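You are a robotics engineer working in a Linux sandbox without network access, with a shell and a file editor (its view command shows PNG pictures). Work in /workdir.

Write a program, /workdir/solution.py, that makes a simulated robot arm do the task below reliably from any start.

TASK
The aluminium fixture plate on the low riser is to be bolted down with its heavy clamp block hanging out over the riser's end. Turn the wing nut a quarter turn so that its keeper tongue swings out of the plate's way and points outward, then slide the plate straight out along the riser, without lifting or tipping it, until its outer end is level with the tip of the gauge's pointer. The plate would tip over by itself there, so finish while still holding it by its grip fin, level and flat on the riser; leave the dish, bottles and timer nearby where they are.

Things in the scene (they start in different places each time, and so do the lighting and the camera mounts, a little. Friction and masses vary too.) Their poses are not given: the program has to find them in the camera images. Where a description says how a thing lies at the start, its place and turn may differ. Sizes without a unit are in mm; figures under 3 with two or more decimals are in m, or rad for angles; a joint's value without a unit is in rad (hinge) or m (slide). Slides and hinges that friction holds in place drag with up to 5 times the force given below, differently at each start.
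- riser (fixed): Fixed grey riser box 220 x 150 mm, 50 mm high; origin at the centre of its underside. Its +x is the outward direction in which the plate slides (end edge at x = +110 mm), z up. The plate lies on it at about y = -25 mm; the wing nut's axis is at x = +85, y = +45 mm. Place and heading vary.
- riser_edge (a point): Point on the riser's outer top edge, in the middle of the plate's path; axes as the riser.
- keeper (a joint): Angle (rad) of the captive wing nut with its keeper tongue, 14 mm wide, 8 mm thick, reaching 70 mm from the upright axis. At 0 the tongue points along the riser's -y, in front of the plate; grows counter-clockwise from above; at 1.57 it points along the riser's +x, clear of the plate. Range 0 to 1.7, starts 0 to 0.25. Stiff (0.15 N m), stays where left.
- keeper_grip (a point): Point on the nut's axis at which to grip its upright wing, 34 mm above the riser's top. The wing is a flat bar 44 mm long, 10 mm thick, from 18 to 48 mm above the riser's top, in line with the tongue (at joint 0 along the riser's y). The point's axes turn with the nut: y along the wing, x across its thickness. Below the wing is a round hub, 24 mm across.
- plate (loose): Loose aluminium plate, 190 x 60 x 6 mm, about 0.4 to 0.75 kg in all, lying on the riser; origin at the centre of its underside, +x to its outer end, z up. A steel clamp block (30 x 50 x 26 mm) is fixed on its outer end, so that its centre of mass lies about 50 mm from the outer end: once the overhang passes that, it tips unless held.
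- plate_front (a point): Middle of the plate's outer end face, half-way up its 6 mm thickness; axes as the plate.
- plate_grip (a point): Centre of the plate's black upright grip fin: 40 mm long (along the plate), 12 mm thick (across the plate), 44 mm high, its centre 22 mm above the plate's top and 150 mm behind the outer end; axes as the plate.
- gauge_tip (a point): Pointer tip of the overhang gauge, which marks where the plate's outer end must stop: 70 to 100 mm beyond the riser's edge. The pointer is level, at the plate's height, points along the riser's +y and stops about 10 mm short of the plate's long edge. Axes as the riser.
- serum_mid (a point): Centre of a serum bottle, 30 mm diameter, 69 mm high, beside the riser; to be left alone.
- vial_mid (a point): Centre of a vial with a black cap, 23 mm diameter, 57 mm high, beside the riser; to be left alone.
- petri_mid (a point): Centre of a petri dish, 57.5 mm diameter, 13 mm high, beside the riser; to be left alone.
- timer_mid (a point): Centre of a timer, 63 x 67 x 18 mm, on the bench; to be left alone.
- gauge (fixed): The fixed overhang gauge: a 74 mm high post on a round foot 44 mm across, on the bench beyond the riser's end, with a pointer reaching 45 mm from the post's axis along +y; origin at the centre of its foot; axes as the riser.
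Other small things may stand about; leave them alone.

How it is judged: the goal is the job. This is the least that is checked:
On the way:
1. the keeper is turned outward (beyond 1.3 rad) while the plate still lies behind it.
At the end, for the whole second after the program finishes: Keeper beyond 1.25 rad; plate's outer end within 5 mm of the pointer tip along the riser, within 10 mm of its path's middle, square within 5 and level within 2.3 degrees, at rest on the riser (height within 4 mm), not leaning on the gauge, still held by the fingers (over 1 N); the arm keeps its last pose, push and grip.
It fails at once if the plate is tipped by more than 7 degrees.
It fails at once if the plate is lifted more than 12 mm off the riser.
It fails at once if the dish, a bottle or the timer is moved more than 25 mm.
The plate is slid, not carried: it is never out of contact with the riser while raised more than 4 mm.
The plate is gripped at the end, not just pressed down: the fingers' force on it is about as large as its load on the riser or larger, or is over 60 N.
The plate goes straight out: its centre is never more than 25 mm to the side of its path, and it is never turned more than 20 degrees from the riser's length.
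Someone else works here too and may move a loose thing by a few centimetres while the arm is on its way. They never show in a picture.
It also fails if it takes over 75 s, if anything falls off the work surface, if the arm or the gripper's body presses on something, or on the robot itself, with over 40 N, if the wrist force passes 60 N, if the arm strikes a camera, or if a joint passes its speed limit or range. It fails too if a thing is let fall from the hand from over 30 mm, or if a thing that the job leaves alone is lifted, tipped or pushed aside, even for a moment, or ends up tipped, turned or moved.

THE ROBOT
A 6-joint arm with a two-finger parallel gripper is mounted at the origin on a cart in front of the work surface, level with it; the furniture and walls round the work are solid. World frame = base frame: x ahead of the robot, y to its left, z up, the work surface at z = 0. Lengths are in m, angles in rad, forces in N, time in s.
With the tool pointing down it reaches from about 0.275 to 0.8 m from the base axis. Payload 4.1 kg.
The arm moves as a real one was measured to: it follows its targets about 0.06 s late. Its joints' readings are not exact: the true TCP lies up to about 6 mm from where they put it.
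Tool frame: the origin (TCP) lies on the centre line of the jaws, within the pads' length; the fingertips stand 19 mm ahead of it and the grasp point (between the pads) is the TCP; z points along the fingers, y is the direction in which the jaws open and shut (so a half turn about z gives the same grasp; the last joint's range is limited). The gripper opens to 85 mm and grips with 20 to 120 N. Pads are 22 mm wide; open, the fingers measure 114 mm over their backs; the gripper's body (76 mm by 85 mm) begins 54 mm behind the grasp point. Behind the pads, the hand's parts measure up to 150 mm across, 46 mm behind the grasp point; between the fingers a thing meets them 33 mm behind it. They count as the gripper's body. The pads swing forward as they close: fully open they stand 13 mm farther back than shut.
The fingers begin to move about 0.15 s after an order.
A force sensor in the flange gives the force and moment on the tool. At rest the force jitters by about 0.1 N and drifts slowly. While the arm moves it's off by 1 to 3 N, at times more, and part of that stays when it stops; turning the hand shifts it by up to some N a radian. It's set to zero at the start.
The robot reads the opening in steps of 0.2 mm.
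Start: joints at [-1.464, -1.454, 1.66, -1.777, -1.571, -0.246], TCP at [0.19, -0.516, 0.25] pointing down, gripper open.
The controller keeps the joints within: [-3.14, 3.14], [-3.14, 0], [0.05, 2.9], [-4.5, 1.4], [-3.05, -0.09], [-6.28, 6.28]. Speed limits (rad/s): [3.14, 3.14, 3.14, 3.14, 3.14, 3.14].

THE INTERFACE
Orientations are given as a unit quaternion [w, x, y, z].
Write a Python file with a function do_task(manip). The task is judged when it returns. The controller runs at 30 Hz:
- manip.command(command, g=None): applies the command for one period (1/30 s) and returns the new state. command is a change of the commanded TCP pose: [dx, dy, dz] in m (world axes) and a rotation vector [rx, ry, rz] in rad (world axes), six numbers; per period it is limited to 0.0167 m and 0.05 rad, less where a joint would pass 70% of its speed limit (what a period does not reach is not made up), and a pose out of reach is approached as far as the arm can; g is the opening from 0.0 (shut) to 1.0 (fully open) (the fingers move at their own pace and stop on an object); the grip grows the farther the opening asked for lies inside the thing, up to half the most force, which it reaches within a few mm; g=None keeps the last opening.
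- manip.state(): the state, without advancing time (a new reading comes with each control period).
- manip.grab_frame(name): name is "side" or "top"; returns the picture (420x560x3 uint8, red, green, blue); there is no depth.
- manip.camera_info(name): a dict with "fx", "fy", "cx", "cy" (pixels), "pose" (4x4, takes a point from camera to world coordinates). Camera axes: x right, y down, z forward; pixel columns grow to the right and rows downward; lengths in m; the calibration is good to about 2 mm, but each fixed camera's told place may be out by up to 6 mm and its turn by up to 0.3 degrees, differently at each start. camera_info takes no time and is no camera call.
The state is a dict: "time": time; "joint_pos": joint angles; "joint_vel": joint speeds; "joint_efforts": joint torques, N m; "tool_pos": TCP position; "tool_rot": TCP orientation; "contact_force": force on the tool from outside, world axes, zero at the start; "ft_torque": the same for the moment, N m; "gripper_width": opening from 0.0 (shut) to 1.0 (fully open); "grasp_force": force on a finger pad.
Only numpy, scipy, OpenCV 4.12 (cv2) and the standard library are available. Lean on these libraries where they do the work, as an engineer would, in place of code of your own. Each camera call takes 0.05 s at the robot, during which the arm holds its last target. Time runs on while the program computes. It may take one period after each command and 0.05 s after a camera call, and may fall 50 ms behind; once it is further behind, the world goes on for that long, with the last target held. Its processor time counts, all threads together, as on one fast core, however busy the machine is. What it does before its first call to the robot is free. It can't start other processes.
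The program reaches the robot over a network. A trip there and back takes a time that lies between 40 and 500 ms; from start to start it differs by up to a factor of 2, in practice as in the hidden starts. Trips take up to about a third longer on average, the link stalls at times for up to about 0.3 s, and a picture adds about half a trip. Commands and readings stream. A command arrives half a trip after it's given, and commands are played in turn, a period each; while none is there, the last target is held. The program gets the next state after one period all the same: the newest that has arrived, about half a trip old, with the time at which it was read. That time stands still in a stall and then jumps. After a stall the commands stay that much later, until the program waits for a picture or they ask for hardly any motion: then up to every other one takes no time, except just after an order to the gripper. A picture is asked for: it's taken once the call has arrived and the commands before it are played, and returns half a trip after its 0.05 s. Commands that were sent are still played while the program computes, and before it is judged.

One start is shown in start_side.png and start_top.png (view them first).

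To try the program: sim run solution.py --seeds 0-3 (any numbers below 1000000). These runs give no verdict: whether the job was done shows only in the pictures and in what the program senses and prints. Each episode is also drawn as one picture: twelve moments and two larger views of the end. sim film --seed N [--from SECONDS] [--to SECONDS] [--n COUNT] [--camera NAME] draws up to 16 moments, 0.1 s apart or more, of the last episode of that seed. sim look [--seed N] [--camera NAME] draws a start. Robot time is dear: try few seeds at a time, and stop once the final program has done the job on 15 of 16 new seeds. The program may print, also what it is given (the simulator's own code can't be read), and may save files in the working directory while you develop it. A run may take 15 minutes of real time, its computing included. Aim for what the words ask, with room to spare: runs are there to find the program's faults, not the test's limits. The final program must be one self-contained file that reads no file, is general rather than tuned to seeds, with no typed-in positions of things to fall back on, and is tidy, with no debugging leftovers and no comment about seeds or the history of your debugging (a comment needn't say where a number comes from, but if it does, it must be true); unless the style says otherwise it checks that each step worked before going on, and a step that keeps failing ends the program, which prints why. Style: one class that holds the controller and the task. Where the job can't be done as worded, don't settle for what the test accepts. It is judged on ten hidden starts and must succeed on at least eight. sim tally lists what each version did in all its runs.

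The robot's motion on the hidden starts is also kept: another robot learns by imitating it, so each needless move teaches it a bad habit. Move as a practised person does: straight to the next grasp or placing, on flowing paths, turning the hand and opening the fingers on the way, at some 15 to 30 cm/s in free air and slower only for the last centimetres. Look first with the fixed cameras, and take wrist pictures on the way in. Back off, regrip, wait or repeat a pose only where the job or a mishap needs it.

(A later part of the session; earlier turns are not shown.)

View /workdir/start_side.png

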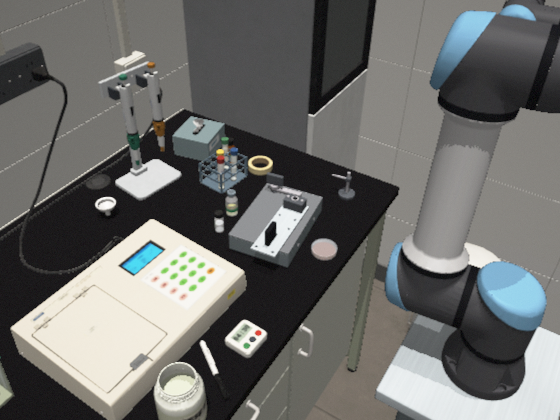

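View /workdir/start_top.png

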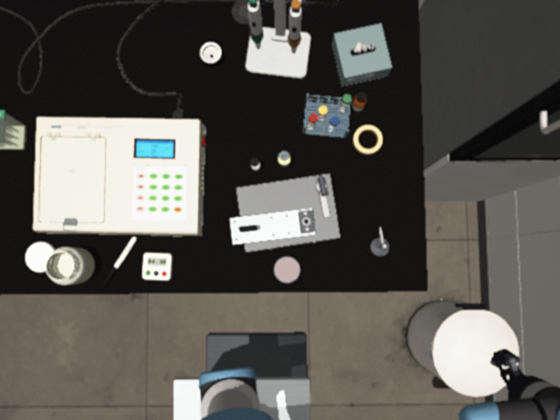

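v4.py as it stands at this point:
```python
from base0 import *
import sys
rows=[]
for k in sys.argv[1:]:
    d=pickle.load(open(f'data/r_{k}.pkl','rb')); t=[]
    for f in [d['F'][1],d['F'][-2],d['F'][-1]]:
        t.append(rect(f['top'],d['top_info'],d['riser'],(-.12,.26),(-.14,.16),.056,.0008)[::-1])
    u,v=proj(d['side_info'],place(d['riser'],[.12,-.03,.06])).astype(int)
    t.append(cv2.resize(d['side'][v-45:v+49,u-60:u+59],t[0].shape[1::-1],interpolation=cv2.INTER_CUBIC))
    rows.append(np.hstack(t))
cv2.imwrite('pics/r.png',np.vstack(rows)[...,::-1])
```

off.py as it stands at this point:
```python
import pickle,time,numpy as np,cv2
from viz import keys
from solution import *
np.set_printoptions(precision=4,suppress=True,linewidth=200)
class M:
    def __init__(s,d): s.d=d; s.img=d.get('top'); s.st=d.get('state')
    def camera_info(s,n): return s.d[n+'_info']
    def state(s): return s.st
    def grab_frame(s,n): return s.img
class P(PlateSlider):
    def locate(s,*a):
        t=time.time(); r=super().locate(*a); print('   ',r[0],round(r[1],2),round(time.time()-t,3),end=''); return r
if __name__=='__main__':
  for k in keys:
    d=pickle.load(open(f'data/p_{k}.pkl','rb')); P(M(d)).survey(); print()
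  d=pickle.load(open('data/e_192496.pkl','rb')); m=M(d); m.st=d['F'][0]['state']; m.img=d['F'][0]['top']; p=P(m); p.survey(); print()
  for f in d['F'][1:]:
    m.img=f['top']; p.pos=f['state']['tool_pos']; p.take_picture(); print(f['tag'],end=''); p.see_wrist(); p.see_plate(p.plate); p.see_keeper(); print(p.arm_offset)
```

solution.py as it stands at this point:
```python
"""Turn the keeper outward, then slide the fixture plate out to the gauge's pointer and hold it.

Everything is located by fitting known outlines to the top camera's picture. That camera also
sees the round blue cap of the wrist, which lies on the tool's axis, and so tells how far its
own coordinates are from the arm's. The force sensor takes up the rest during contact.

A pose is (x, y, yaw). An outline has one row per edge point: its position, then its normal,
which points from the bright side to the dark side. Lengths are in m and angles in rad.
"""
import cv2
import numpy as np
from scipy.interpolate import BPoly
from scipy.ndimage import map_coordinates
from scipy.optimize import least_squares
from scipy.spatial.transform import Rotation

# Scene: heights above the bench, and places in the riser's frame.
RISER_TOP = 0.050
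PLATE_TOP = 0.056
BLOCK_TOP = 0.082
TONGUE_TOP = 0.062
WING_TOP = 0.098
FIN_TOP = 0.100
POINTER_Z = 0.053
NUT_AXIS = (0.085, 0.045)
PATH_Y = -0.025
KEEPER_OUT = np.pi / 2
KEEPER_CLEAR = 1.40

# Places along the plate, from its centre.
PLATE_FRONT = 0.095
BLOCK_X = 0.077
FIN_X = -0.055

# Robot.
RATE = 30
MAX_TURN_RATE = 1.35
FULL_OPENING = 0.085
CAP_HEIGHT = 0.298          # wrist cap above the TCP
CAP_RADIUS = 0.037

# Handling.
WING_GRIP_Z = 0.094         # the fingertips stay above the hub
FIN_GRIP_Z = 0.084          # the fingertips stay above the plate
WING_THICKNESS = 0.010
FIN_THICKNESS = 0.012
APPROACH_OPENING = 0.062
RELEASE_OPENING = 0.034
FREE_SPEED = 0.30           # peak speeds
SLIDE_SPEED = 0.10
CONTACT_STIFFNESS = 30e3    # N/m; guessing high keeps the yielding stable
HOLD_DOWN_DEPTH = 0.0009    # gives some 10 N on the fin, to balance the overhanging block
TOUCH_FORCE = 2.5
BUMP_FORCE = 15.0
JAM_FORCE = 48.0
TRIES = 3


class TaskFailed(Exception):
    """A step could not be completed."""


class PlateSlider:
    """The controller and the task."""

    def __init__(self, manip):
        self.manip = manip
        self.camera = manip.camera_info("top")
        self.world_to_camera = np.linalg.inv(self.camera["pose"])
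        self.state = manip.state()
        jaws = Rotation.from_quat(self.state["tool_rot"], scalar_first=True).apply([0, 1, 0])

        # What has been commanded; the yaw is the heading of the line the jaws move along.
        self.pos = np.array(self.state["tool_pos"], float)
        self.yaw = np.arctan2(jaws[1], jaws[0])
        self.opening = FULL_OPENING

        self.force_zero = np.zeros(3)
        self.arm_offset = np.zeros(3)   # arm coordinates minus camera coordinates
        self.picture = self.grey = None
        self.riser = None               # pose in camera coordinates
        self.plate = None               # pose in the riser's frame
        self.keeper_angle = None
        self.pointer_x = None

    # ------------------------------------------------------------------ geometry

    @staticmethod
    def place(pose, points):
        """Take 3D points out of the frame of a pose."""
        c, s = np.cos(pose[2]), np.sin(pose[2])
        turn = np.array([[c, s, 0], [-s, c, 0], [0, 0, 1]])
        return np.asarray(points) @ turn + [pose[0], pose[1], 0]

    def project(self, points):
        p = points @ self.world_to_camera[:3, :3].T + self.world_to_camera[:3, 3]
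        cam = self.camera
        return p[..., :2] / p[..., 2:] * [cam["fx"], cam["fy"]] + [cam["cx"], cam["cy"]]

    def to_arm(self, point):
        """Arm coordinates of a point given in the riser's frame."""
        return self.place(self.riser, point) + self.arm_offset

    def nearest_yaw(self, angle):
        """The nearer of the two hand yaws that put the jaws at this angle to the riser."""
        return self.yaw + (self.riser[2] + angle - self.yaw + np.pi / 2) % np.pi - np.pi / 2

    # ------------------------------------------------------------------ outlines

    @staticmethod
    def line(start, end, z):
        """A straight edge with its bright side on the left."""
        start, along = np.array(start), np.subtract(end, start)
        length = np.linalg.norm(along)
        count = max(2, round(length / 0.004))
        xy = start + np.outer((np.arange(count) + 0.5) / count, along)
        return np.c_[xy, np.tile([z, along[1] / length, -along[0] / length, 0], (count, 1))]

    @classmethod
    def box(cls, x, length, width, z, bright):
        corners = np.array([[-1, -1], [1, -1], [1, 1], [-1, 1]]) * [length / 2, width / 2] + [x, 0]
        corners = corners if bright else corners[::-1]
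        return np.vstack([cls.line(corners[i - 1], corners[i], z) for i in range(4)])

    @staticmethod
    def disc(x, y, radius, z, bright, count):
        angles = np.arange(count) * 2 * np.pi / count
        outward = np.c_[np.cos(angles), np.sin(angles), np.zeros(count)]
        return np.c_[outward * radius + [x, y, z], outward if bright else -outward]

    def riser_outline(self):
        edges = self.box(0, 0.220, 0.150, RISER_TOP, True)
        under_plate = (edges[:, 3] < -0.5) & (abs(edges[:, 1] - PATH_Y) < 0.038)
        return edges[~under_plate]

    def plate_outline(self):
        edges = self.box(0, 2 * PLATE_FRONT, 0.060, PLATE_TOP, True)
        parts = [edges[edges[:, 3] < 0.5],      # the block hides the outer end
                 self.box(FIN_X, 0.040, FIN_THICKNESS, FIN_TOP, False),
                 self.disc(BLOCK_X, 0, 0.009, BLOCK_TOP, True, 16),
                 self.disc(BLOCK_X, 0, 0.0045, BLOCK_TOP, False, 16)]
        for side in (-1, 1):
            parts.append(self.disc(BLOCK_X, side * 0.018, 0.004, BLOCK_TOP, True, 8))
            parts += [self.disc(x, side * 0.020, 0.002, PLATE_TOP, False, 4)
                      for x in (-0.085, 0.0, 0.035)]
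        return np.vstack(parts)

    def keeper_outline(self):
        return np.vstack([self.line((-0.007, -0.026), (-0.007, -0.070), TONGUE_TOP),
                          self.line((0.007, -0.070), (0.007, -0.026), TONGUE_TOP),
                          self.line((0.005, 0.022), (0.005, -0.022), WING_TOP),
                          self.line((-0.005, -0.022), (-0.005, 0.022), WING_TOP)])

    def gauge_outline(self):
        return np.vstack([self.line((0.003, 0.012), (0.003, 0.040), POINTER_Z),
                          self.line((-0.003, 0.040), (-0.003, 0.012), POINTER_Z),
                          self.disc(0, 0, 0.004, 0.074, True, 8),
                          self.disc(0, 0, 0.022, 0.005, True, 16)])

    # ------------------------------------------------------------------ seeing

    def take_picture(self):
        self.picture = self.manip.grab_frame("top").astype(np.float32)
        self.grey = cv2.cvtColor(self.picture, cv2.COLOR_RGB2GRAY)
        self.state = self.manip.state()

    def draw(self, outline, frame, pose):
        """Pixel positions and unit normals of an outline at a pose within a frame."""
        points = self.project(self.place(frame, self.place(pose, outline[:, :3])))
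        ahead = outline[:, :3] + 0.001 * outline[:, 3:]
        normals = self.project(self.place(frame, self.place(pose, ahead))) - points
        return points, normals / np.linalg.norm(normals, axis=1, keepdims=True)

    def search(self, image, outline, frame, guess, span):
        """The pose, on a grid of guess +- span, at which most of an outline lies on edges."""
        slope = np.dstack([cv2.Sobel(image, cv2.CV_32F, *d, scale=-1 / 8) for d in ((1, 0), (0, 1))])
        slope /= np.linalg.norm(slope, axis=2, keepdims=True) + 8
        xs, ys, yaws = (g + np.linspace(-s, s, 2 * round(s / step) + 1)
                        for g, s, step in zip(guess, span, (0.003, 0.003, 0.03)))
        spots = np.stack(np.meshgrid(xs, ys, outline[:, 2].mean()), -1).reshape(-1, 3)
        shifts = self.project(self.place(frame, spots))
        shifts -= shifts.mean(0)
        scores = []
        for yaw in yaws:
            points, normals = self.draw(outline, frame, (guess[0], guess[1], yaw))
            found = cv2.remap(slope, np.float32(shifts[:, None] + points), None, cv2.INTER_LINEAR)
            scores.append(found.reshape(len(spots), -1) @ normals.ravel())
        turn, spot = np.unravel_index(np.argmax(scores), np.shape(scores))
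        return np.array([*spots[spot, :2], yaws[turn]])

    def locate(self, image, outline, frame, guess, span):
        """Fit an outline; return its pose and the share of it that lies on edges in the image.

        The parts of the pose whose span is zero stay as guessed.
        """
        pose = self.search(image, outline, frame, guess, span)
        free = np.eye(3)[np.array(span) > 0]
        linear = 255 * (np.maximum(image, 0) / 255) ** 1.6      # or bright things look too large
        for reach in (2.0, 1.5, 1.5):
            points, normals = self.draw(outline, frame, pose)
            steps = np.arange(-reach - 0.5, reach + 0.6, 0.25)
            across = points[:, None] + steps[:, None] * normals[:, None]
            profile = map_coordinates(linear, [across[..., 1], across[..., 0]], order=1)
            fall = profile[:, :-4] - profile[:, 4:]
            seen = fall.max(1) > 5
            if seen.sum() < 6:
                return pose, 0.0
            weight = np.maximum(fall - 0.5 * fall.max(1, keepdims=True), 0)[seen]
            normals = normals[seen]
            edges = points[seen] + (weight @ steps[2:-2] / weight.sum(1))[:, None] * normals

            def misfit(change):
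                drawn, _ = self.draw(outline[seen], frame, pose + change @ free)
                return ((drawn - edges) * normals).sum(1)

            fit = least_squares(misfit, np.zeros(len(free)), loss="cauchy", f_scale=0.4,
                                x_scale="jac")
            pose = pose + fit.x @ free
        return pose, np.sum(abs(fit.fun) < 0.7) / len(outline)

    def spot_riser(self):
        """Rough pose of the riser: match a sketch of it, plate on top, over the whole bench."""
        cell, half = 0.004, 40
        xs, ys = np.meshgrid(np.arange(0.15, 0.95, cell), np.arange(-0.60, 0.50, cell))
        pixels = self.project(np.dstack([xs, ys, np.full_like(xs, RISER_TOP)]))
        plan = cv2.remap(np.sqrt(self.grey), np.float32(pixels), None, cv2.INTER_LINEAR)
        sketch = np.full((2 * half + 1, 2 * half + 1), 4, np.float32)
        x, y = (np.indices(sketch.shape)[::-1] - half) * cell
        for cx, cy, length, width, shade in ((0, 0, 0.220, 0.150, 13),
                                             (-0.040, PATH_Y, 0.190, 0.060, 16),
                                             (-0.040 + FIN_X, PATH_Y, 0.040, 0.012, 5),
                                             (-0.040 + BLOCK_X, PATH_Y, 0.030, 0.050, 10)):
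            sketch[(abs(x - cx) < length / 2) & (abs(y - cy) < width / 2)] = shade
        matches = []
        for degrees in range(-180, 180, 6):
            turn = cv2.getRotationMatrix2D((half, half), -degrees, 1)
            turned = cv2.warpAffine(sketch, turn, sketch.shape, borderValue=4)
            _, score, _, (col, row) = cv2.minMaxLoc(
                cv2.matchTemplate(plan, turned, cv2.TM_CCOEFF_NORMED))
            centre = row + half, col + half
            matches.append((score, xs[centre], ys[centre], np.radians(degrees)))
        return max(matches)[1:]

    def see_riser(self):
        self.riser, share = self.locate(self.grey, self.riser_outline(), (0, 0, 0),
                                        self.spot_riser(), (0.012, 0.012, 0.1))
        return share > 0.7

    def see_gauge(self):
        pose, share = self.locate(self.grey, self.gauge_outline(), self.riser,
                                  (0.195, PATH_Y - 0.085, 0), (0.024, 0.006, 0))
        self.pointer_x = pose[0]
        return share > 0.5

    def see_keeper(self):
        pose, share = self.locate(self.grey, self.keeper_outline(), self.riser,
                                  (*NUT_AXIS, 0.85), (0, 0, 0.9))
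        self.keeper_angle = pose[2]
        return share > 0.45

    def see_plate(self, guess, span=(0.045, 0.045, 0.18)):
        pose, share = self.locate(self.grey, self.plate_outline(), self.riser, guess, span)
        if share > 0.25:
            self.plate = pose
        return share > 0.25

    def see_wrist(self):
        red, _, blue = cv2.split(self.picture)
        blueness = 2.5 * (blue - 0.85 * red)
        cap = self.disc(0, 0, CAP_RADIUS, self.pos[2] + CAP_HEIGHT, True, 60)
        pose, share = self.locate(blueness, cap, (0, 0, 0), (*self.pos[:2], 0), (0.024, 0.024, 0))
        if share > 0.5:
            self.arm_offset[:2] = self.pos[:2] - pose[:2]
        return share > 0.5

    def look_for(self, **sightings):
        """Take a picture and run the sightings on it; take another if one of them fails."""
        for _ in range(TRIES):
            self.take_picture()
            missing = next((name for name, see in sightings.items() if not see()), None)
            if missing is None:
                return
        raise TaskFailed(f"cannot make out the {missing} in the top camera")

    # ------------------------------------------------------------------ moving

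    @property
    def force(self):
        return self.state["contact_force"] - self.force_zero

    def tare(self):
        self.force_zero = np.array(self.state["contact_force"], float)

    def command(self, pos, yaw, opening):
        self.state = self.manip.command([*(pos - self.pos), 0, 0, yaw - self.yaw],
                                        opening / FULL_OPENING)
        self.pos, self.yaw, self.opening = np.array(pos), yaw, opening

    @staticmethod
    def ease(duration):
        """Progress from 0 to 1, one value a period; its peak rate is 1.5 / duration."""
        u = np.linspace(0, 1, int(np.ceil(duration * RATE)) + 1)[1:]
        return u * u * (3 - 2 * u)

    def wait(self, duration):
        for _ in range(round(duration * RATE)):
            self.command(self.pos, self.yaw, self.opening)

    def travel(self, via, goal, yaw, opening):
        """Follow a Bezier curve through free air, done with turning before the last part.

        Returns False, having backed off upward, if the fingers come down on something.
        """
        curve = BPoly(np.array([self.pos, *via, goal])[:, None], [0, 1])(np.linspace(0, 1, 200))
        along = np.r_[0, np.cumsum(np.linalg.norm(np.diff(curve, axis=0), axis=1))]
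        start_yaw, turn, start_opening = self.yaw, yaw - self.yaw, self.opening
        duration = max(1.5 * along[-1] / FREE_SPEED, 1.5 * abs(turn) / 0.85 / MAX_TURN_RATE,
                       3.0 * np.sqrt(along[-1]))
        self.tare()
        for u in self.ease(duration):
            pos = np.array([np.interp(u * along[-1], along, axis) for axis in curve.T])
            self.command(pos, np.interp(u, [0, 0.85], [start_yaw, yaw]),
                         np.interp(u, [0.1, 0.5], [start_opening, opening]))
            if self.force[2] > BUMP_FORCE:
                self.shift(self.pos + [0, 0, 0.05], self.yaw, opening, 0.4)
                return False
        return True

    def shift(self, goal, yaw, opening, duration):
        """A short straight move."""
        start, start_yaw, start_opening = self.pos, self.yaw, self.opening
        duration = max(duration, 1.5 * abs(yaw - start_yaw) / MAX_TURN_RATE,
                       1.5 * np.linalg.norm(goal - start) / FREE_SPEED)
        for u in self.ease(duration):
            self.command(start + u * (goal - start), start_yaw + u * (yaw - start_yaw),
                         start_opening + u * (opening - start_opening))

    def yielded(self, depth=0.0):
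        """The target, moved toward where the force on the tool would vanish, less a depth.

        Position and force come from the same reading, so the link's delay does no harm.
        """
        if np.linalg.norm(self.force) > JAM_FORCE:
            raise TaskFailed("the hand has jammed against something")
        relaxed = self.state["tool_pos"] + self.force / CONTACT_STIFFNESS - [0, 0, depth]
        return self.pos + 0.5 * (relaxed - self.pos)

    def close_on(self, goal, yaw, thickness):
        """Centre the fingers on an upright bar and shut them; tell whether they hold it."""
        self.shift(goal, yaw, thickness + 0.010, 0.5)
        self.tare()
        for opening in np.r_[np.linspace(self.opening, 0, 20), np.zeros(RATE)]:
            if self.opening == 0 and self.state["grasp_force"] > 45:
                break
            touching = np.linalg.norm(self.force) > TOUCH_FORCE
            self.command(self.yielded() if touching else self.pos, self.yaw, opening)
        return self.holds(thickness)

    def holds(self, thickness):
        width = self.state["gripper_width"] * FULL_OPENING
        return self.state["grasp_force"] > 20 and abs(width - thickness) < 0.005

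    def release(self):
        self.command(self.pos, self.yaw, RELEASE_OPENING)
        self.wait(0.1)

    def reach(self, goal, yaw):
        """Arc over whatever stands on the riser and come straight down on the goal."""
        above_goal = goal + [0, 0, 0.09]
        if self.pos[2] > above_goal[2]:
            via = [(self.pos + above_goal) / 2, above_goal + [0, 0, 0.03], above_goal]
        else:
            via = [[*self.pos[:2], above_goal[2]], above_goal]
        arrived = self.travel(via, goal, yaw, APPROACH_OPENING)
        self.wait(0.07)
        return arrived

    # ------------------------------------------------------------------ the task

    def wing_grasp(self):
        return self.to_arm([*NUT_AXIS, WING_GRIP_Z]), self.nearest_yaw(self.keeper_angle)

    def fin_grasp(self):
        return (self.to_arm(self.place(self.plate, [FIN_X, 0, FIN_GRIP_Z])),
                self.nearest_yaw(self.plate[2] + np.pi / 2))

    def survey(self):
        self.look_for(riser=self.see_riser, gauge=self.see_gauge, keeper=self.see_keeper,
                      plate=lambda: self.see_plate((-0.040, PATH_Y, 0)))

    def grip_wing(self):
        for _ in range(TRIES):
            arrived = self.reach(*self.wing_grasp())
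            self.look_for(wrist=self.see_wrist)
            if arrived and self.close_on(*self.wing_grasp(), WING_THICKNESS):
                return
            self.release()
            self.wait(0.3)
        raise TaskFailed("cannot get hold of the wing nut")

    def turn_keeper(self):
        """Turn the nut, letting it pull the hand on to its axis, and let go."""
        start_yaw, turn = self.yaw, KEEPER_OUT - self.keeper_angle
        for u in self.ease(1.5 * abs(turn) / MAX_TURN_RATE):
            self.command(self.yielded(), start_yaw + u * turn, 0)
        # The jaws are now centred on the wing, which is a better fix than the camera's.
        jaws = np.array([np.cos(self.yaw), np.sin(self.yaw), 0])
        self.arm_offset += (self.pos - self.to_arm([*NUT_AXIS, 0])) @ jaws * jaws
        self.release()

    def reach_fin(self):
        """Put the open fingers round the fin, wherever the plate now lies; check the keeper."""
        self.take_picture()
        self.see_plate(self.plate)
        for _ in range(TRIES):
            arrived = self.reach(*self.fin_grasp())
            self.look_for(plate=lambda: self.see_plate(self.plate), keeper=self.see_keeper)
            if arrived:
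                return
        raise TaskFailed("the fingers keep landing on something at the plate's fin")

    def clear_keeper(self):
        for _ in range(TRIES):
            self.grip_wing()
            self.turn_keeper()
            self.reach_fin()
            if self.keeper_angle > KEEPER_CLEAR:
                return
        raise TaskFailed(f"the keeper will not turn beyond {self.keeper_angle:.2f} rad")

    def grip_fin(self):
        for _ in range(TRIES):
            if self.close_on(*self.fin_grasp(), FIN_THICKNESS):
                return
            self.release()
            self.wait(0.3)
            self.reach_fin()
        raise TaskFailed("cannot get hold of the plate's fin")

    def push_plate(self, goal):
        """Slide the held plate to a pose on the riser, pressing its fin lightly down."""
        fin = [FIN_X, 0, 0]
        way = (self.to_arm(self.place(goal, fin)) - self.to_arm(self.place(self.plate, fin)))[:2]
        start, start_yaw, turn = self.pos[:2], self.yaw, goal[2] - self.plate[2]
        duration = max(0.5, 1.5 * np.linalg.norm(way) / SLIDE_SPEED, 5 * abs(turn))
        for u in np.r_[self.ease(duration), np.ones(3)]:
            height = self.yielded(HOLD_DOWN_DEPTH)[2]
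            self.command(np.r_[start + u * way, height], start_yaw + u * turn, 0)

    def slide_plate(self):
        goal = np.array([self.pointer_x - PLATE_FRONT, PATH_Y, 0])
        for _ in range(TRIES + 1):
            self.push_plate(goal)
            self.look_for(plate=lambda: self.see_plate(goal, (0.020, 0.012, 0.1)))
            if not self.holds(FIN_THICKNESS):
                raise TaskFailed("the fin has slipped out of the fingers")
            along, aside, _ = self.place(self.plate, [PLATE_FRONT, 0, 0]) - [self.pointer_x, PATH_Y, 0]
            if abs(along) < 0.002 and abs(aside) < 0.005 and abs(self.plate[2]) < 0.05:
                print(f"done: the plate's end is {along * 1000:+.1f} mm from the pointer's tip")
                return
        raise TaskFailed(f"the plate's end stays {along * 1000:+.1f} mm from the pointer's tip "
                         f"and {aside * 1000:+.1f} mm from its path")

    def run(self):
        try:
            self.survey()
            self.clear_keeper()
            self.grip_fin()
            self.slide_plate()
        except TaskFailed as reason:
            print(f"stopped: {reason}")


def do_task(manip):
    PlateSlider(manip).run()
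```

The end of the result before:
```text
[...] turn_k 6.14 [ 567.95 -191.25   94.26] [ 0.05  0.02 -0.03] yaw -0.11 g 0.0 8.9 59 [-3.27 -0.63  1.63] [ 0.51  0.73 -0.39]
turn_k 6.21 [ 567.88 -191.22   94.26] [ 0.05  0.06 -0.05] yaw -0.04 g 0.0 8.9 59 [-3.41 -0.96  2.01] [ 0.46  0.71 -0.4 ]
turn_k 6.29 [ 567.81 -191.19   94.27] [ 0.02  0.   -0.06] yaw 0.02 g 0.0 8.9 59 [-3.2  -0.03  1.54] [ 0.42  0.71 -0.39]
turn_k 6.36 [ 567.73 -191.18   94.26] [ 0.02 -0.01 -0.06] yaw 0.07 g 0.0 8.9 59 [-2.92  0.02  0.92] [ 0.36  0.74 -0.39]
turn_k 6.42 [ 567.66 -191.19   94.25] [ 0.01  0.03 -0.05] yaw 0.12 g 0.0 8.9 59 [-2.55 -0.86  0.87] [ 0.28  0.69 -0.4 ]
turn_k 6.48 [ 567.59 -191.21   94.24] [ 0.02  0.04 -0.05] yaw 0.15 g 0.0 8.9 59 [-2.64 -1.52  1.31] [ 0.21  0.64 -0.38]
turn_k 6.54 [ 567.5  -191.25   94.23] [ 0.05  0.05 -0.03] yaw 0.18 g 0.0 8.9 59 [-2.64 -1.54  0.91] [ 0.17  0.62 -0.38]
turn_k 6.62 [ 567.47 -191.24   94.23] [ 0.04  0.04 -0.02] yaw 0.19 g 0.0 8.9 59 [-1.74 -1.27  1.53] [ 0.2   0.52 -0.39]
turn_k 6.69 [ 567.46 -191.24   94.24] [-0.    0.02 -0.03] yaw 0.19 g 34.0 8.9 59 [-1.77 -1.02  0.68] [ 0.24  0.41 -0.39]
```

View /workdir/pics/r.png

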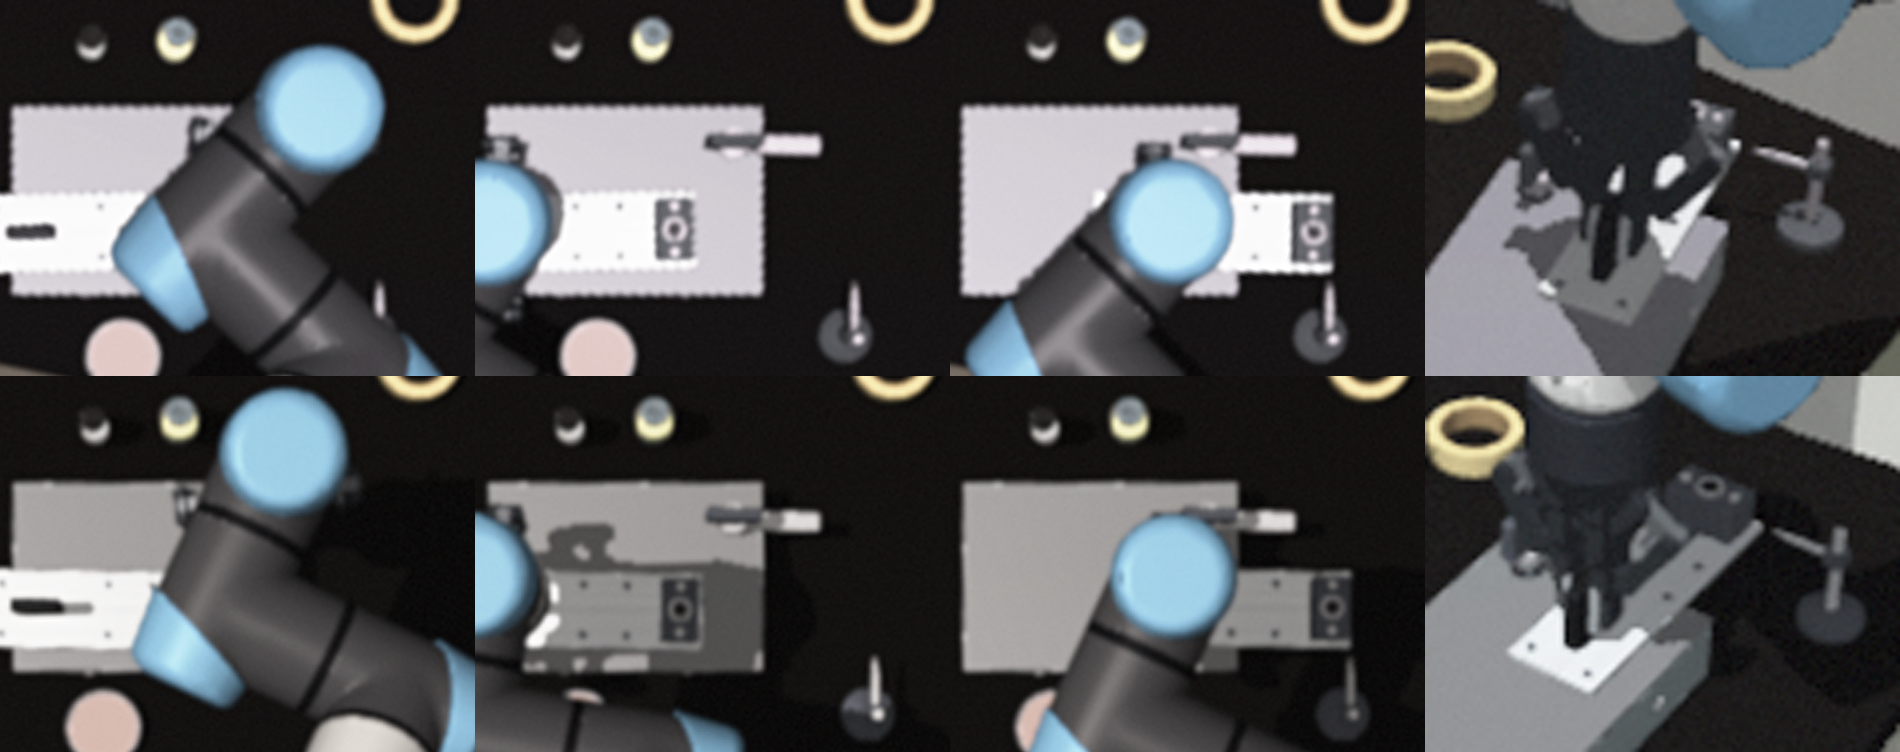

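```bash
cd /workdir; python - <<'E'
s=open('solution.py').read()
def rep(a,b):
    global s
    assert s.count(a)==1,a
    s=s.replace(a,b)
rep("CAP_HEIGHT = 0.298          # wrist cap above the TCP","CAP_HEIGHT = 0.288          # rim of the wrist's cap above the TCP")
rep('''    def see_keeper(self):
        pose, share = self.locate(self.grey, self.keeper_outline(), self.riser,
                                  (*NUT_AXIS, 0.85), (0, 0, 0.9))''','''    def see_keeper(self, highest=KEEPER_STOP):
        pose, share = self.locate(self.grey, self.keeper_outline(), self.riser,
                                  (*NUT_AXIS, highest / 2), (0, 0, highest / 2 + 0.03))''')
rep("return share > 0.45\n","return share > 0.3\n")
rep("KEEPER_OUT = np.pi / 2\nKEEPER_CLEAR = 1.40\n","\n# Keeper angles.\nKEEPER_SHUT = 0.25          # at most, at the start\nKEEPER_CLEAR = 1.40\nKEEPER_OUT = np.pi / 2\nKEEPER_STOP = 1.70\n")
rep('''        self.look_for(riser=self.see_riser, gauge=self.see_gauge, keeper=self.see_keeper,
''','''        self.look_for(riser=self.see_riser, gauge=self.see_gauge,
                      keeper=lambda: self.see_keeper(KEEPER_SHUT),
''')
rep('''            if arrived and self.close_on(*self.wing_grasp(), WING_THICKNESS):
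                return
            self.release()
            self.wait(0.3)
''','''            if arrived and self.close_on(*self.wing_grasp(), WING_THICKNESS):
                return
''')
rep('''                return
            self.release()
            self.wait(0.3)
            self.reach_fin()''','''                return
            self.reach_fin()''')
rep('''        """Centre the fingers on an upright bar and shut them; tell whether they hold it."""''','''        """Centre the fingers on an upright bar and shut them; let go again if they miss it."""''')
rep('''        return self.holds(thickness)

''','''        if self.holds(thickness):
            return True
        self.release()
        self.wait(0.3)
        return False

''')
rep('''            if arrived:
                return
        raise TaskFailed("the fingers keep landing on something at the plate's fin")''','''            aside = (self.fin_grasp()[0] - self.pos) @ self.jaw_line
            if arrived and abs(aside) < APPROACH_OPENING / 2:
                return
        raise TaskFailed("cannot get the fingers round the plate's fin")''')
rep('''        jaws = np.array([np.cos(self.yaw), np.sin(self.yaw), 0])
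        self.arm_offset += (self.pos - self.to_arm([*NUT_AXIS, 0])) @ jaws * jaws
''','''        miss = (self.pos - self.to_arm([*NUT_AXIS, 0])) @ self.jaw_line
        self.arm_offset += miss * self.jaw_line
''')
rep('''    def tare(self):''','''    @property
    def jaw_line(self):
        return np.array([np.cos(self.yaw), np.sin(self.yaw), 0])

    def tare(self):''')
rep('''        self.shift(goal, yaw, thickness + 0.010, 0.5)
''','''        if np.linalg.norm(goal - self.pos) > 0.015:     # too far to close on the way
            self.shift(goal, yaw, self.opening, 0.4)
        self.shift(goal, yaw, thickness + 0.010, 0.5)
''')
rep('''            along, aside, _ = self.place(self.plate, [PLATE_FRONT, 0, 0]) - [self.pointer_x, PATH_Y, 0]
            if abs(along) < 0.002 and abs(aside) < 0.005 and abs(self.plate[2]) < 0.05:
                print(f"done: the plate's end is {along * 1000:+.1f} mm from the pointer's tip")
                return
        raise TaskFailed(f"the plate's end stays {along * 1000:+.1f} mm from the pointer's tip "
                         f"and {aside * 1000:+.1f} mm from its path")
''','''            end = self.place(self.plate, [PLATE_FRONT, 0, 0])
            along, aside, skew = end[0] - self.pointer_x, end[1] - PATH_Y, self.plate[2]
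            result = (f"the plate's end is {along * 1000:+.1f} mm from the pointer's tip, "
                      f"{aside * 1000:+.1f} mm off its path, {np.degrees(skew):+.1f} deg askew")
            if abs(along) < 0.002 and abs(aside) < 0.006 and abs(skew) < 0.06:
                print(f"done: keeper at {self.keeper_angle:.2f} rad; {result}; gripped with "
                      f"{self.state['grasp_force']:.0f} N, held down with {self.force[2]:.0f} N")
                return
        raise TaskFailed(result)
''')
rep("def see_plate(self, guess, span=(0.045, 0.045, 0.18)):","def see_plate(self, guess, span=(0.051, 0.045, 0.21)):")
open('solution.py','w').write(s)
E
cat > inj.py <<'E'

_sp=Dev.see_plate
def sp(s,*a):
    r=_sp(s,*a); s.n=getattr(s,'n',0)+1
    if s.n==2: s.plate=s.plate+np.array([.028,.014,.08]) if s.riser[2]>-1.55 else s.plate+np.array([-.025,-.016,-.08]); print('  INJECT',s.plate)
    return r
Dev.see_plate=sp
E
cat solution.py devtail.py inj.py > dev.py; sim run dev.py --seeds 8-10 | grep -v drawn
```

```text
seed 8: ran (15.11 s, 0.34 s of it while the program computed)
  peaks (forces smoothed over 0.04 s; joint_speed as a share of its limit): {'wrist_N': 13.8, 'joint_speed': 0.43}
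  printed:
        0.43 see_riser [ 0.5661 -0.117  -1.2769] 1.0
        0.43 see_gauge [ 0.1948 -0.1104  0.    ] 0.92
        0.43 see_keeper [0.085  0.045  0.2196] 0.66
        0.43 see_plate [-0.0404 -0.0253 -0.0307] 0.89
        4.20 see_wrist [ 0.6321 -0.1923  0.    ] 0.93
      offset [1.7215 6.9759 0.    ] touch-sight: closed [ 0.2074 -0.3621  0.0462] turned [ 0.2349 -0.7699  0.2356] torque -0.31
        7.37 see_plate [-0.0409 -0.0252 -0.0297] 0.6
      INJECT [-0.0129 -0.0112  0.0503]
        9.24 see_plate [-0.0401 -0.026  -0.0188] 0.54
        9.24 see_keeper [0.085  0.045  1.5461] 0.75
        13.52 see_plate [ 0.1005 -0.0258 -0.0121] 0.56
    done: keeper at 1.55 rad; the plate's end is +0.7 mm from the pointer's tip, -1.9 mm off its path, -0.7 deg askew; gripped with 60 N, held down with 9 N
      end t 13.5167 force [-0.3996  2.8932  9.0472] grip 59.82922554016113
      key 718204
seed 9: ran (14.2 s, 0.36 s of it while the program computed)
  peaks (forces smoothed over 0.04 s; joint_speed as a share of its limit): {'wrist_N': 12.53, 'joint_speed': 0.43}
  printed:
        0.30 see_riser [ 0.5654 -0.0797 -1.2834] 1.0
        0.30 see_gauge [ 0.1932 -0.1101  0.    ] 0.92
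        0.30 see_keeper [0.085  0.045  0.1901] 0.59
        0.30 see_plate [-0.031  -0.0226 -0.0354] 0.89
        3.98 see_wrist [ 0.641  -0.1507  0.    ] 0.68
      offset [-8.292  2.202  0.   ] touch-sight: closed [ 0.4069 -0.7382 -0.0022] turned [ 2.5442 -1.8161  0.195 ] torque -0.57
        7.03 see_plate [-0.0312 -0.0228 -0.0361] 0.56
      INJECT [-0.0032 -0.0088  0.0439]
        8.79 see_plate [-0.0306 -0.0229 -0.0329] 0.54
        8.79 see_keeper [0.085  0.045  1.5371] 0.77
        12.68 see_plate [ 0.0982 -0.0259 -0.0111] 0.58
    done: keeper at 1.54 rad; the plate's end is +0.0 mm from the pointer's tip, -1.9 mm off its path, -0.6 deg askew; gripped with 60 N, held down with 9 N
      end t 12.6833 force [-0.5532  2.8513  9.1238] grip 59.93558406829834
      key 591175
seed 10: ran (14.72 s, 0.34 s of it while the program computed)
  peaks (forces smoothed over 0.04 s; joint_speed as a share of its limit): {'wrist_N': 18.3, 'joint_speed': 0.42}
  printed:
        0.28 see_riser [ 0.5245 -0.164  -1.5964] 1.0
        0.28 see_gauge [ 0.2087 -0.1096  0.    ] 0.92
        0.28 see_keeper [0.085  0.045  0.1211] 0.77
        0.28 see_plate [-0.0445 -0.0238 -0.0068] 0.98
        3.48 see_wrist [ 0.5647 -0.2535  0.    ] 1.0
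      offset [2.6761 3.4198 0.    ] touch-sight: closed [ 0.192  -2.1051  0.0478] turned [-0.4545 -1.6139  0.3898] torque -0.59
        6.82 see_plate [-0.0445 -0.0241 -0.0102] 0.64
      INJECT [-0.0695 -0.0401 -0.0902]
        8.78 see_plate [-0.0442 -0.0241 -0.0012] 0.74
        8.78 see_keeper [0.085  0.045  1.5325] 0.77
        13.22 see_plate [ 0.1139 -0.0247 -0.0237] 0.56
    done: keeper at 1.53 rad; the plate's end is +0.1 mm from the pointer's tip, -1.9 mm off its path, -1.4 deg askew; gripped with 60 N, held down with 9 N
      end t 13.225 force [0.2103 2.4665 9.3376] grip 59.84584987163544
      key 92218
3 run
```

```bash
cd /workdir; python v4.py 591175 718204 92218; python chk.py 591175 718204 92218; python v4.py 591175 718204 92218; sed -n 225,420p solution.py
```

View /workdir/pics/r.png

```text
591175 side: end-tip 1.1 mm, aside -2.2 mm, yaw -1.0 deg, pitch 0.1 deg (shares 0.52 0.38 1.00) | top yaw -0.6
718204 side: end-tip -3.8 mm, aside -4.6 mm, yaw -1.9 deg, pitch -0.4 deg (shares 0.44 0.17 0.90) | top yaw -0.7
92218 side: end-tip -1.1 mm, aside -2.1 mm, yaw -0.9 deg, pitch -0.9 deg (shares 0.69 0.83 0.71) | top yaw -1.4
    def spot_riser(self):
        """Rough pose of the riser: match a sketch of it, plate on top, over the whole bench."""
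        cell, half = 0.004, 40
        xs, ys = np.meshgrid(np.arange(0.15, 0.95, cell), np.arange(-0.60, 0.50, cell))
        pixels = self.project(np.dstack([xs, ys, np.full_like(xs, RISER_TOP)]))
        plan = cv2.remap(np.sqrt(self.grey), np.float32(pixels), None, cv2.INTER_LINEAR)
        sketch = np.full((2 * half + 1, 2 * half + 1), 4, np.float32)
        x, y = (np.indices(sketch.shape)[::-1] - half) * cell
        for cx, cy, length, width, shade in ((0, 0, 0.220, 0.150, 13),
                                             (-0.040, PATH_Y, 0.190, 0.060, 16),
                                             (-0.040 + FIN_X, PATH_Y, 0.040, 0.012, 5),
                                             (-0.040 + BLOCK_X, PATH_Y, 0.030, 0.050, 10)):
            sketch[(abs(x - cx) < length / 2) & (abs(y - cy) < width / 2)] = shade
        matches = []
        for degrees in range(-180, 180, 6):
            turn = cv2.getRotationMatrix2D((half, half), -degrees, 1)
            turned = cv2.warpAffine(sketch, turn, sketch.shape, borderValue=4)
            _, score, _, (col, row) = cv2.minMaxLoc(
                cv2.matchTemplate(plan, turned, cv2.TM_CCOEFF_NORMED))
            centre = row + half, col + half
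            matches.append((score, xs[centre], ys[centre], np.radians(degrees)))
        return max(matches)[1:]

    def see_riser(self):
        self.riser, share = self.locate(self.grey, self.riser_outline(), (0, 0, 0),
                                        self.spot_riser(), (0.012, 0.012, 0.1))
        return share > 0.7

    def see_gauge(self):
        pose, share = self.locate(self.grey, self.gauge_outline(), self.riser,
                                  (0.195, PATH_Y - 0.085, 0), (0.024, 0.006, 0))
        self.pointer_x = pose[0]
        return share > 0.5

    def see_keeper(self, highest=KEEPER_STOP):
        pose, share = self.locate(self.grey, self.keeper_outline(), self.riser,
                                  (*NUT_AXIS, highest / 2), (0, 0, highest / 2 + 0.03))
        self.keeper_angle = pose[2]
        return share > 0.3

    def see_plate(self, guess, span=(0.051, 0.045, 0.21)):
        pose, share = self.locate(self.grey, self.plate_outline(), self.riser, guess, span)
        if share > 0.25:
            self.plate = pose
        return share > 0.25

    def see_wrist(self):
        red, _, blue = cv2.split(self.picture)
        blueness = 2.5 * (blue - 0.85 * red)
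        cap = self.disc(0, 0, CAP_RADIUS, self.pos[2] + CAP_HEIGHT, True, 60)
        pose, share = self.locate(blueness, cap, (0, 0, 0), (*self.pos[:2], 0), (0.024, 0.024, 0))
        if share > 0.5:
            self.arm_offset[:2] = self.pos[:2] - pose[:2]
        return share > 0.5

    def look_for(self, **sightings):
        """Take a picture and run the sightings on it; take another if one of them fails."""
        for _ in range(TRIES):
            self.take_picture()
            missing = next((name for name, see in sightings.items() if not see()), None)
            if missing is None:
                return
        raise TaskFailed(f"cannot make out the {missing} in the top camera")

    # ------------------------------------------------------------------ moving

    @property
    def force(self):
        return self.state["contact_force"] - self.force_zero

    @property
    def jaw_line(self):
        return np.array([np.cos(self.yaw), np.sin(self.yaw), 0])

    def tare(self):
        self.force_zero = np.array(self.state["contact_force"], float)

    def command(self, pos, yaw, opening):
        self.state = self.manip.command([*(pos - self.pos), 0, 0, yaw - self.yaw],
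                                        opening / FULL_OPENING)
        self.pos, self.yaw, self.opening = np.array(pos), yaw, opening

    @staticmethod
    def ease(duration):
        """Progress from 0 to 1, one value a period; its peak rate is 1.5 / duration."""
        u = np.linspace(0, 1, int(np.ceil(duration * RATE)) + 1)[1:]
        return u * u * (3 - 2 * u)

    def wait(self, duration):
        for _ in range(round(duration * RATE)):
            self.command(self.pos, self.yaw, self.opening)

    def travel(self, via, goal, yaw, opening):
        """Follow a Bezier curve through free air, done with turning before the last part.

        Returns False, having backed off upward, if the fingers come down on something.
        """
        curve = BPoly(np.array([self.pos, *via, goal])[:, None], [0, 1])(np.linspace(0, 1, 200))
        along = np.r_[0, np.cumsum(np.linalg.norm(np.diff(curve, axis=0), axis=1))]
        start_yaw, turn, start_opening = self.yaw, yaw - self.yaw, self.opening
        duration = max(1.5 * along[-1] / FREE_SPEED, 1.5 * abs(turn) / 0.85 / MAX_TURN_RATE,
                       3.0 * np.sqrt(along[-1]))
        self.tare()
        for u in self.ease(duration):
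            pos = np.array([np.interp(u * along[-1], along, axis) for axis in curve.T])
            self.command(pos, np.interp(u, [0, 0.85], [start_yaw, yaw]),
                         np.interp(u, [0.1, 0.5], [start_opening, opening]))
            if self.force[2] > BUMP_FORCE:
                self.shift(self.pos + [0, 0, 0.05], self.yaw, opening, 0.4)
                return False
        return True

    def shift(self, goal, yaw, opening, duration):
        """A short straight move."""
        start, start_yaw, start_opening = self.pos, self.yaw, self.opening
        duration = max(duration, 1.5 * abs(yaw - start_yaw) / MAX_TURN_RATE,
                       1.5 * np.linalg.norm(goal - start) / FREE_SPEED)
        for u in self.ease(duration):
            self.command(start + u * (goal - start), start_yaw + u * (yaw - start_yaw),
                         start_opening + u * (opening - start_opening))

    def yielded(self, depth=0.0):
        """The target, moved toward where the force on the tool would vanish, less a depth.

        Position and force come from the same reading, so the link's delay does no harm.
        """
        if np.linalg.norm(self.force) > JAM_FORCE:
            raise TaskFailed("the hand has jammed against something")
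        relaxed = self.state["tool_pos"] + self.force / CONTACT_STIFFNESS - [0, 0, depth]
        return self.pos + 0.5 * (relaxed - self.pos)

    def close_on(self, goal, yaw, thickness):
        """Centre the fingers on an upright bar and shut them; let go again if they miss it."""
        if np.linalg.norm(goal - self.pos) > 0.015:     # too far to close on the way
            self.shift(goal, yaw, self.opening, 0.4)
        self.shift(goal, yaw, thickness + 0.010, 0.5)
        self.tare()
        for opening in np.r_[np.linspace(self.opening, 0, 20), np.zeros(RATE)]:
            if self.opening == 0 and self.state["grasp_force"] > 45:
                break
            touching = np.linalg.norm(self.force) > TOUCH_FORCE
            self.command(self.yielded() if touching else self.pos, self.yaw, opening)
        if self.holds(thickness):
            return True
        self.release()
        self.wait(0.3)
        return False

    def holds(self, thickness):
        width = self.state["gripper_width"] * FULL_OPENING
        return self.state["grasp_force"] > 20 and abs(width - thickness) < 0.005

    def release(self):
        self.command(self.pos, self.yaw, RELEASE_OPENING)
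        self.wait(0.1)

    def reach(self, goal, yaw):
        """Arc over whatever stands on the riser and come straight down on the goal."""
        above_goal = goal + [0, 0, 0.09]
        if self.pos[2] > above_goal[2]:
            via = [(self.pos + above_goal) / 2, above_goal + [0, 0, 0.03], above_goal]
        else:
            via = [[*self.pos[:2], above_goal[2]], above_goal]
        arrived = self.travel(via, goal, yaw, APPROACH_OPENING)
        self.wait(0.07)
        return arrived

    # ------------------------------------------------------------------ the task

    def wing_grasp(self):
        return self.to_arm([*NUT_AXIS, WING_GRIP_Z]), self.nearest_yaw(self.keeper_angle)

    def fin_grasp(self):
        return (self.to_arm(self.place(self.plate, [FIN_X, 0, FIN_GRIP_Z])),
                self.nearest_yaw(self.plate[2] + np.pi / 2))

    def survey(self):
        self.look_for(riser=self.see_riser, gauge=self.see_gauge,
                      keeper=lambda: self.see_keeper(KEEPER_SHUT),
                      plate=lambda: self.see_plate((-0.040, PATH_Y, 0)))

    def grip_wing(self):
        for _ in range(TRIES):
            arrived = self.reach(*self.wing_grasp())
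            self.look_for(wrist=self.see_wrist)
            if arrived and self.close_on(*self.wing_grasp(), WING_THICKNESS):
                return
        raise TaskFailed("cannot get hold of the wing nut")

    def turn_keeper(self):
        """Turn the nut, letting it pull the hand on to its axis, and let go."""
        start_yaw, turn = self.yaw, KEEPER_OUT - self.keeper_angle
        for u in self.ease(1.5 * abs(turn) / MAX_TURN_RATE):
            self.command(self.yielded(), start_yaw + u * turn, 0)
        # The jaws are now centred on the wing, which is a better fix than the camera's.
        miss = (self.pos - self.to_arm([*NUT_AXIS, 0])) @ self.jaw_line
```

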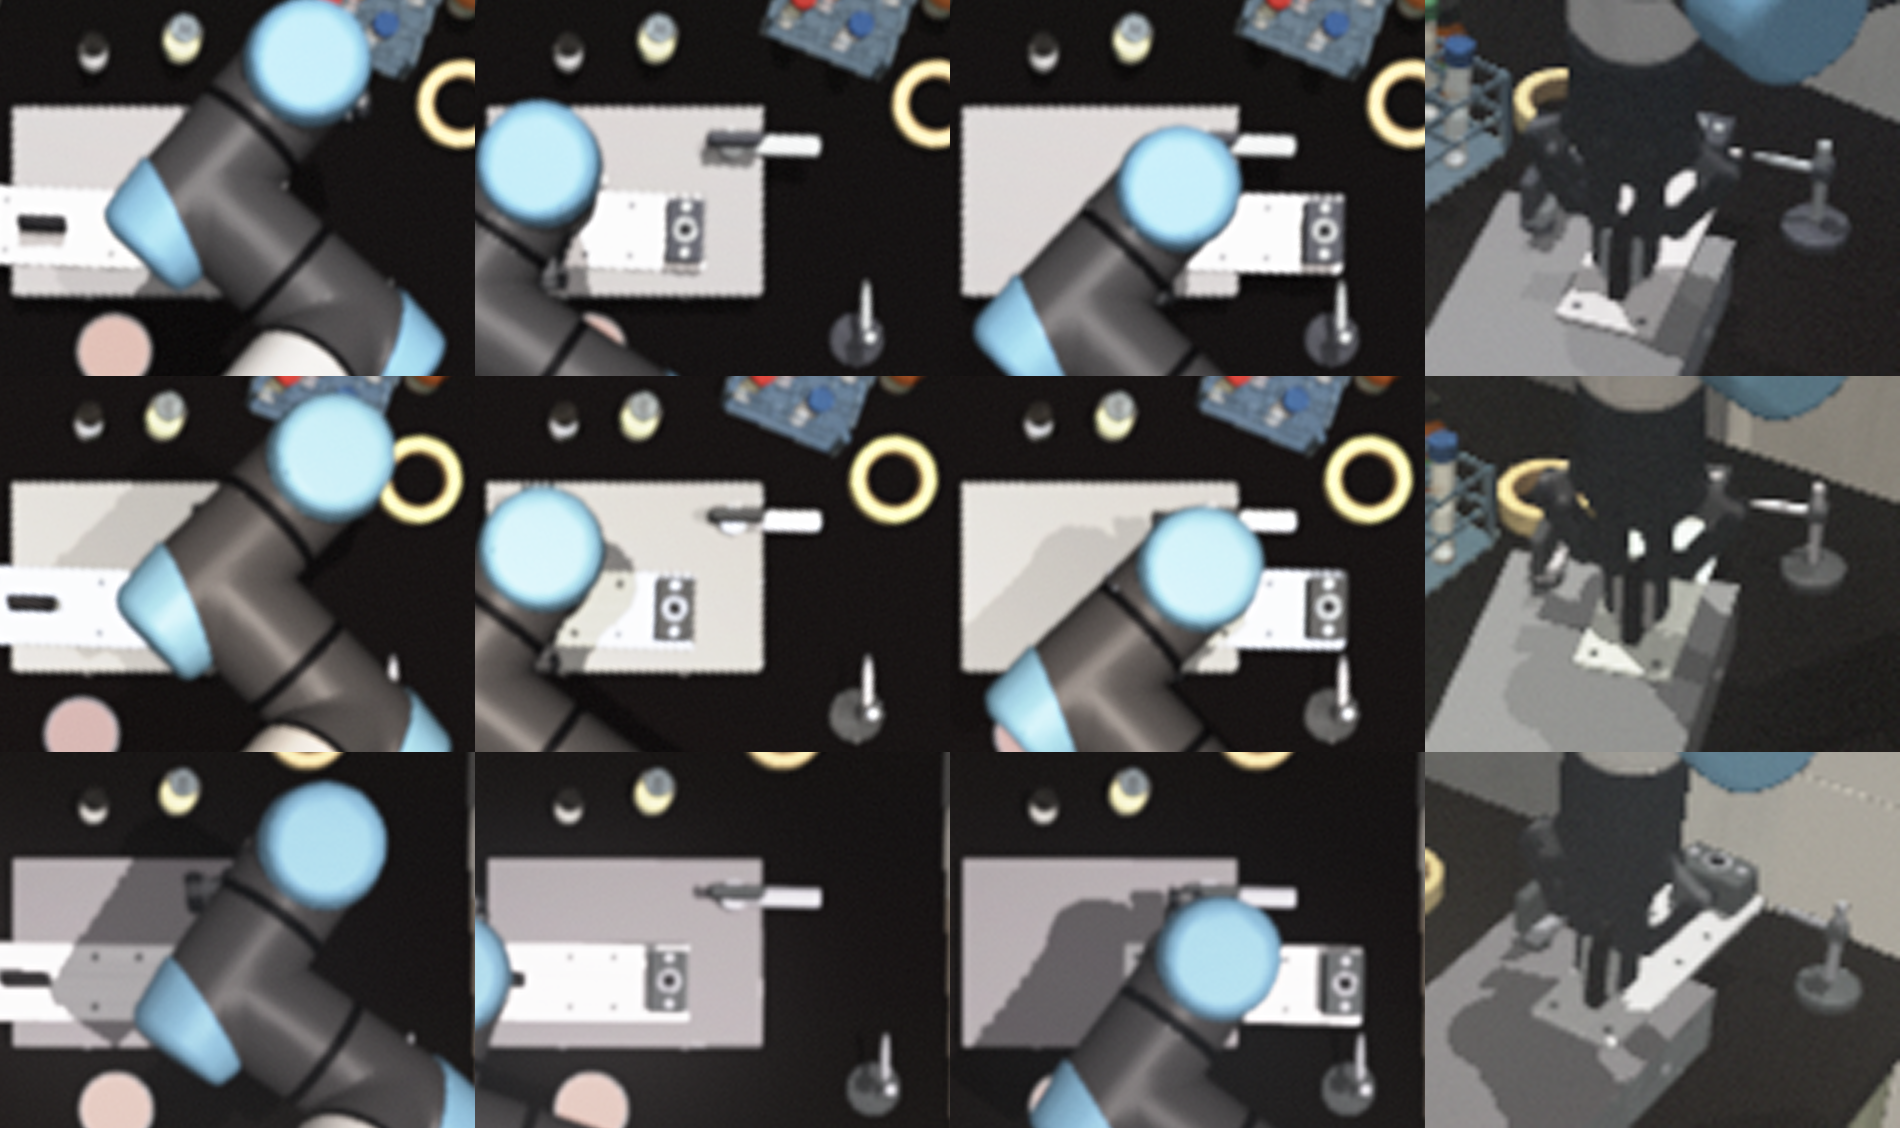

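```bash
cd /workdir; python - <<'E'
s=open('solution.py').read()
def rep(a,b):
    global s
    assert s.count(a)==1,a
    s=s.replace(a,b)
rep('''        if share > 0.5:
            self.arm_offset[:2] = self.pos[:2] - pose[:2]
        return share > 0.5''','''        if share > 0.4:
            self.arm_offset[:2] = self.pos[:2] - pose[:2]
        return share > 0.4''')
rep("abs(turn) / 0.85 / MAX_TURN_RATE","abs(turn) / 0.8 / MAX_TURN_RATE")
rep('''        for u in self.ease(duration):
            pos = np.array([np.interp(u * along[-1], along, axis) for axis in curve.T])
            self.command(pos, np.interp(u, [0, 0.85], [start_yaw, yaw]),
''','''        for u, turned in zip_longest(self.ease(duration), self.ease(0.8 * duration), fillvalue=1):
            pos = np.array([np.interp(u * along[-1], along, axis) for axis in curve.T])
            self.command(pos, start_yaw + turned * turn,
''')
rep("import cv2\n","from itertools import zip_longest\n\nimport cv2\n")
open('solution.py','w').write(s)
E
cat > stress.py <<'E'
from off import *
import glob
np.set_printoptions(precision=1,suppress=True)
class Q(PlateSlider):
    def locate(s,*a):
        r=super().locate(*a); s.R.append(r); return r
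def go(d,gain):
    F=d['F']; m=M(d); m.st=F[0]['state']; p=Q(m); p.R=[]
    def pic(i): m.img=np.clip(F[i]['top']*gain,0,255).astype(np.uint8); p.pos=F[i]['pos']; p.take_picture()
    pic(0); p.see_riser(); p.see_gauge(); p.see_keeper(.25); p.see_plate((-.04,-.025,0))
    pic(1); p.see_wrist(); pic(2); p.see_plate(p.plate); pic(3); p.see_plate(p.plate); p.see_keeper()
    pic(4); p.see_plate((p.pointer_x-.095,-.025,0),(.02,.012,.1))
    return np.array([r[0] for r in p.R]),np.array([r[1] for r in p.R])
D=[pickle.load(open(f,'rb')) for f in sorted(glob.glob('data/r_*.pkl'))]
ref=[go(d,1.) for d in D]
print('riser gauge keeper plate wrist plate@nut plate@fin keeper plate@end')
for gain in (1.,.6,1.12,1.25):
    r=[go(d,gain) for d in D]; e=np.array([abs(a[0]-b[0]) for a,b in zip(r,ref)])
    print(gain,'min share%',100*np.min([a[1] for a in r],0),'\n   max mm',1e3*e[...,:2].max((0,2)),'\n   max deg',np.degrees(e[...,2].max(0)))
E
python stress.py
```

```text
riser gauge keeper plate wrist plate@nut plate@fin keeper plate@end
1.0 min share% [98.2 86.8 52.3 84.2 68.3 46.4 53.6 72.7 49.3] 
   max mm [0. 0. 0. 0. 0. 0. 0. 0. 0.] 
   max deg [0. 0. 0. 0. 0. 0. 0. 0. 0.]
0.6 min share% [98.2 84.2 52.3 83.3 65.  45.  49.8 72.7 47.8] 
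   max mm [0.  0.2 0.  0.  0.4 0.4 0.3 0.  0.4] 
   max deg [0.  0.  0.  0.1 0.  0.4 0.2 0.  0.4]
1.12 min share% [98.2 86.8 56.8 50.2 65.  41.6 42.6 63.6 43.1] 
   max mm [0.  0.1 0.  0.5 0.4 1.3 0.3 0.  0.4] 
   max deg [0.  0.  0.5 0.6 0.  0.3 0.3 0.3 0.3]
1.25 min share% [98.2 86.8 29.5 36.4 83.3 29.2 28.7 43.2 35.4] 
   max mm [ 0.2  0.5  0.   1.2  0.6  2.5 47.9  0.   2. ] 
   max deg [0.2 0.  3.9 0.6 0.  2.  1.7 0.6 1.5]
```

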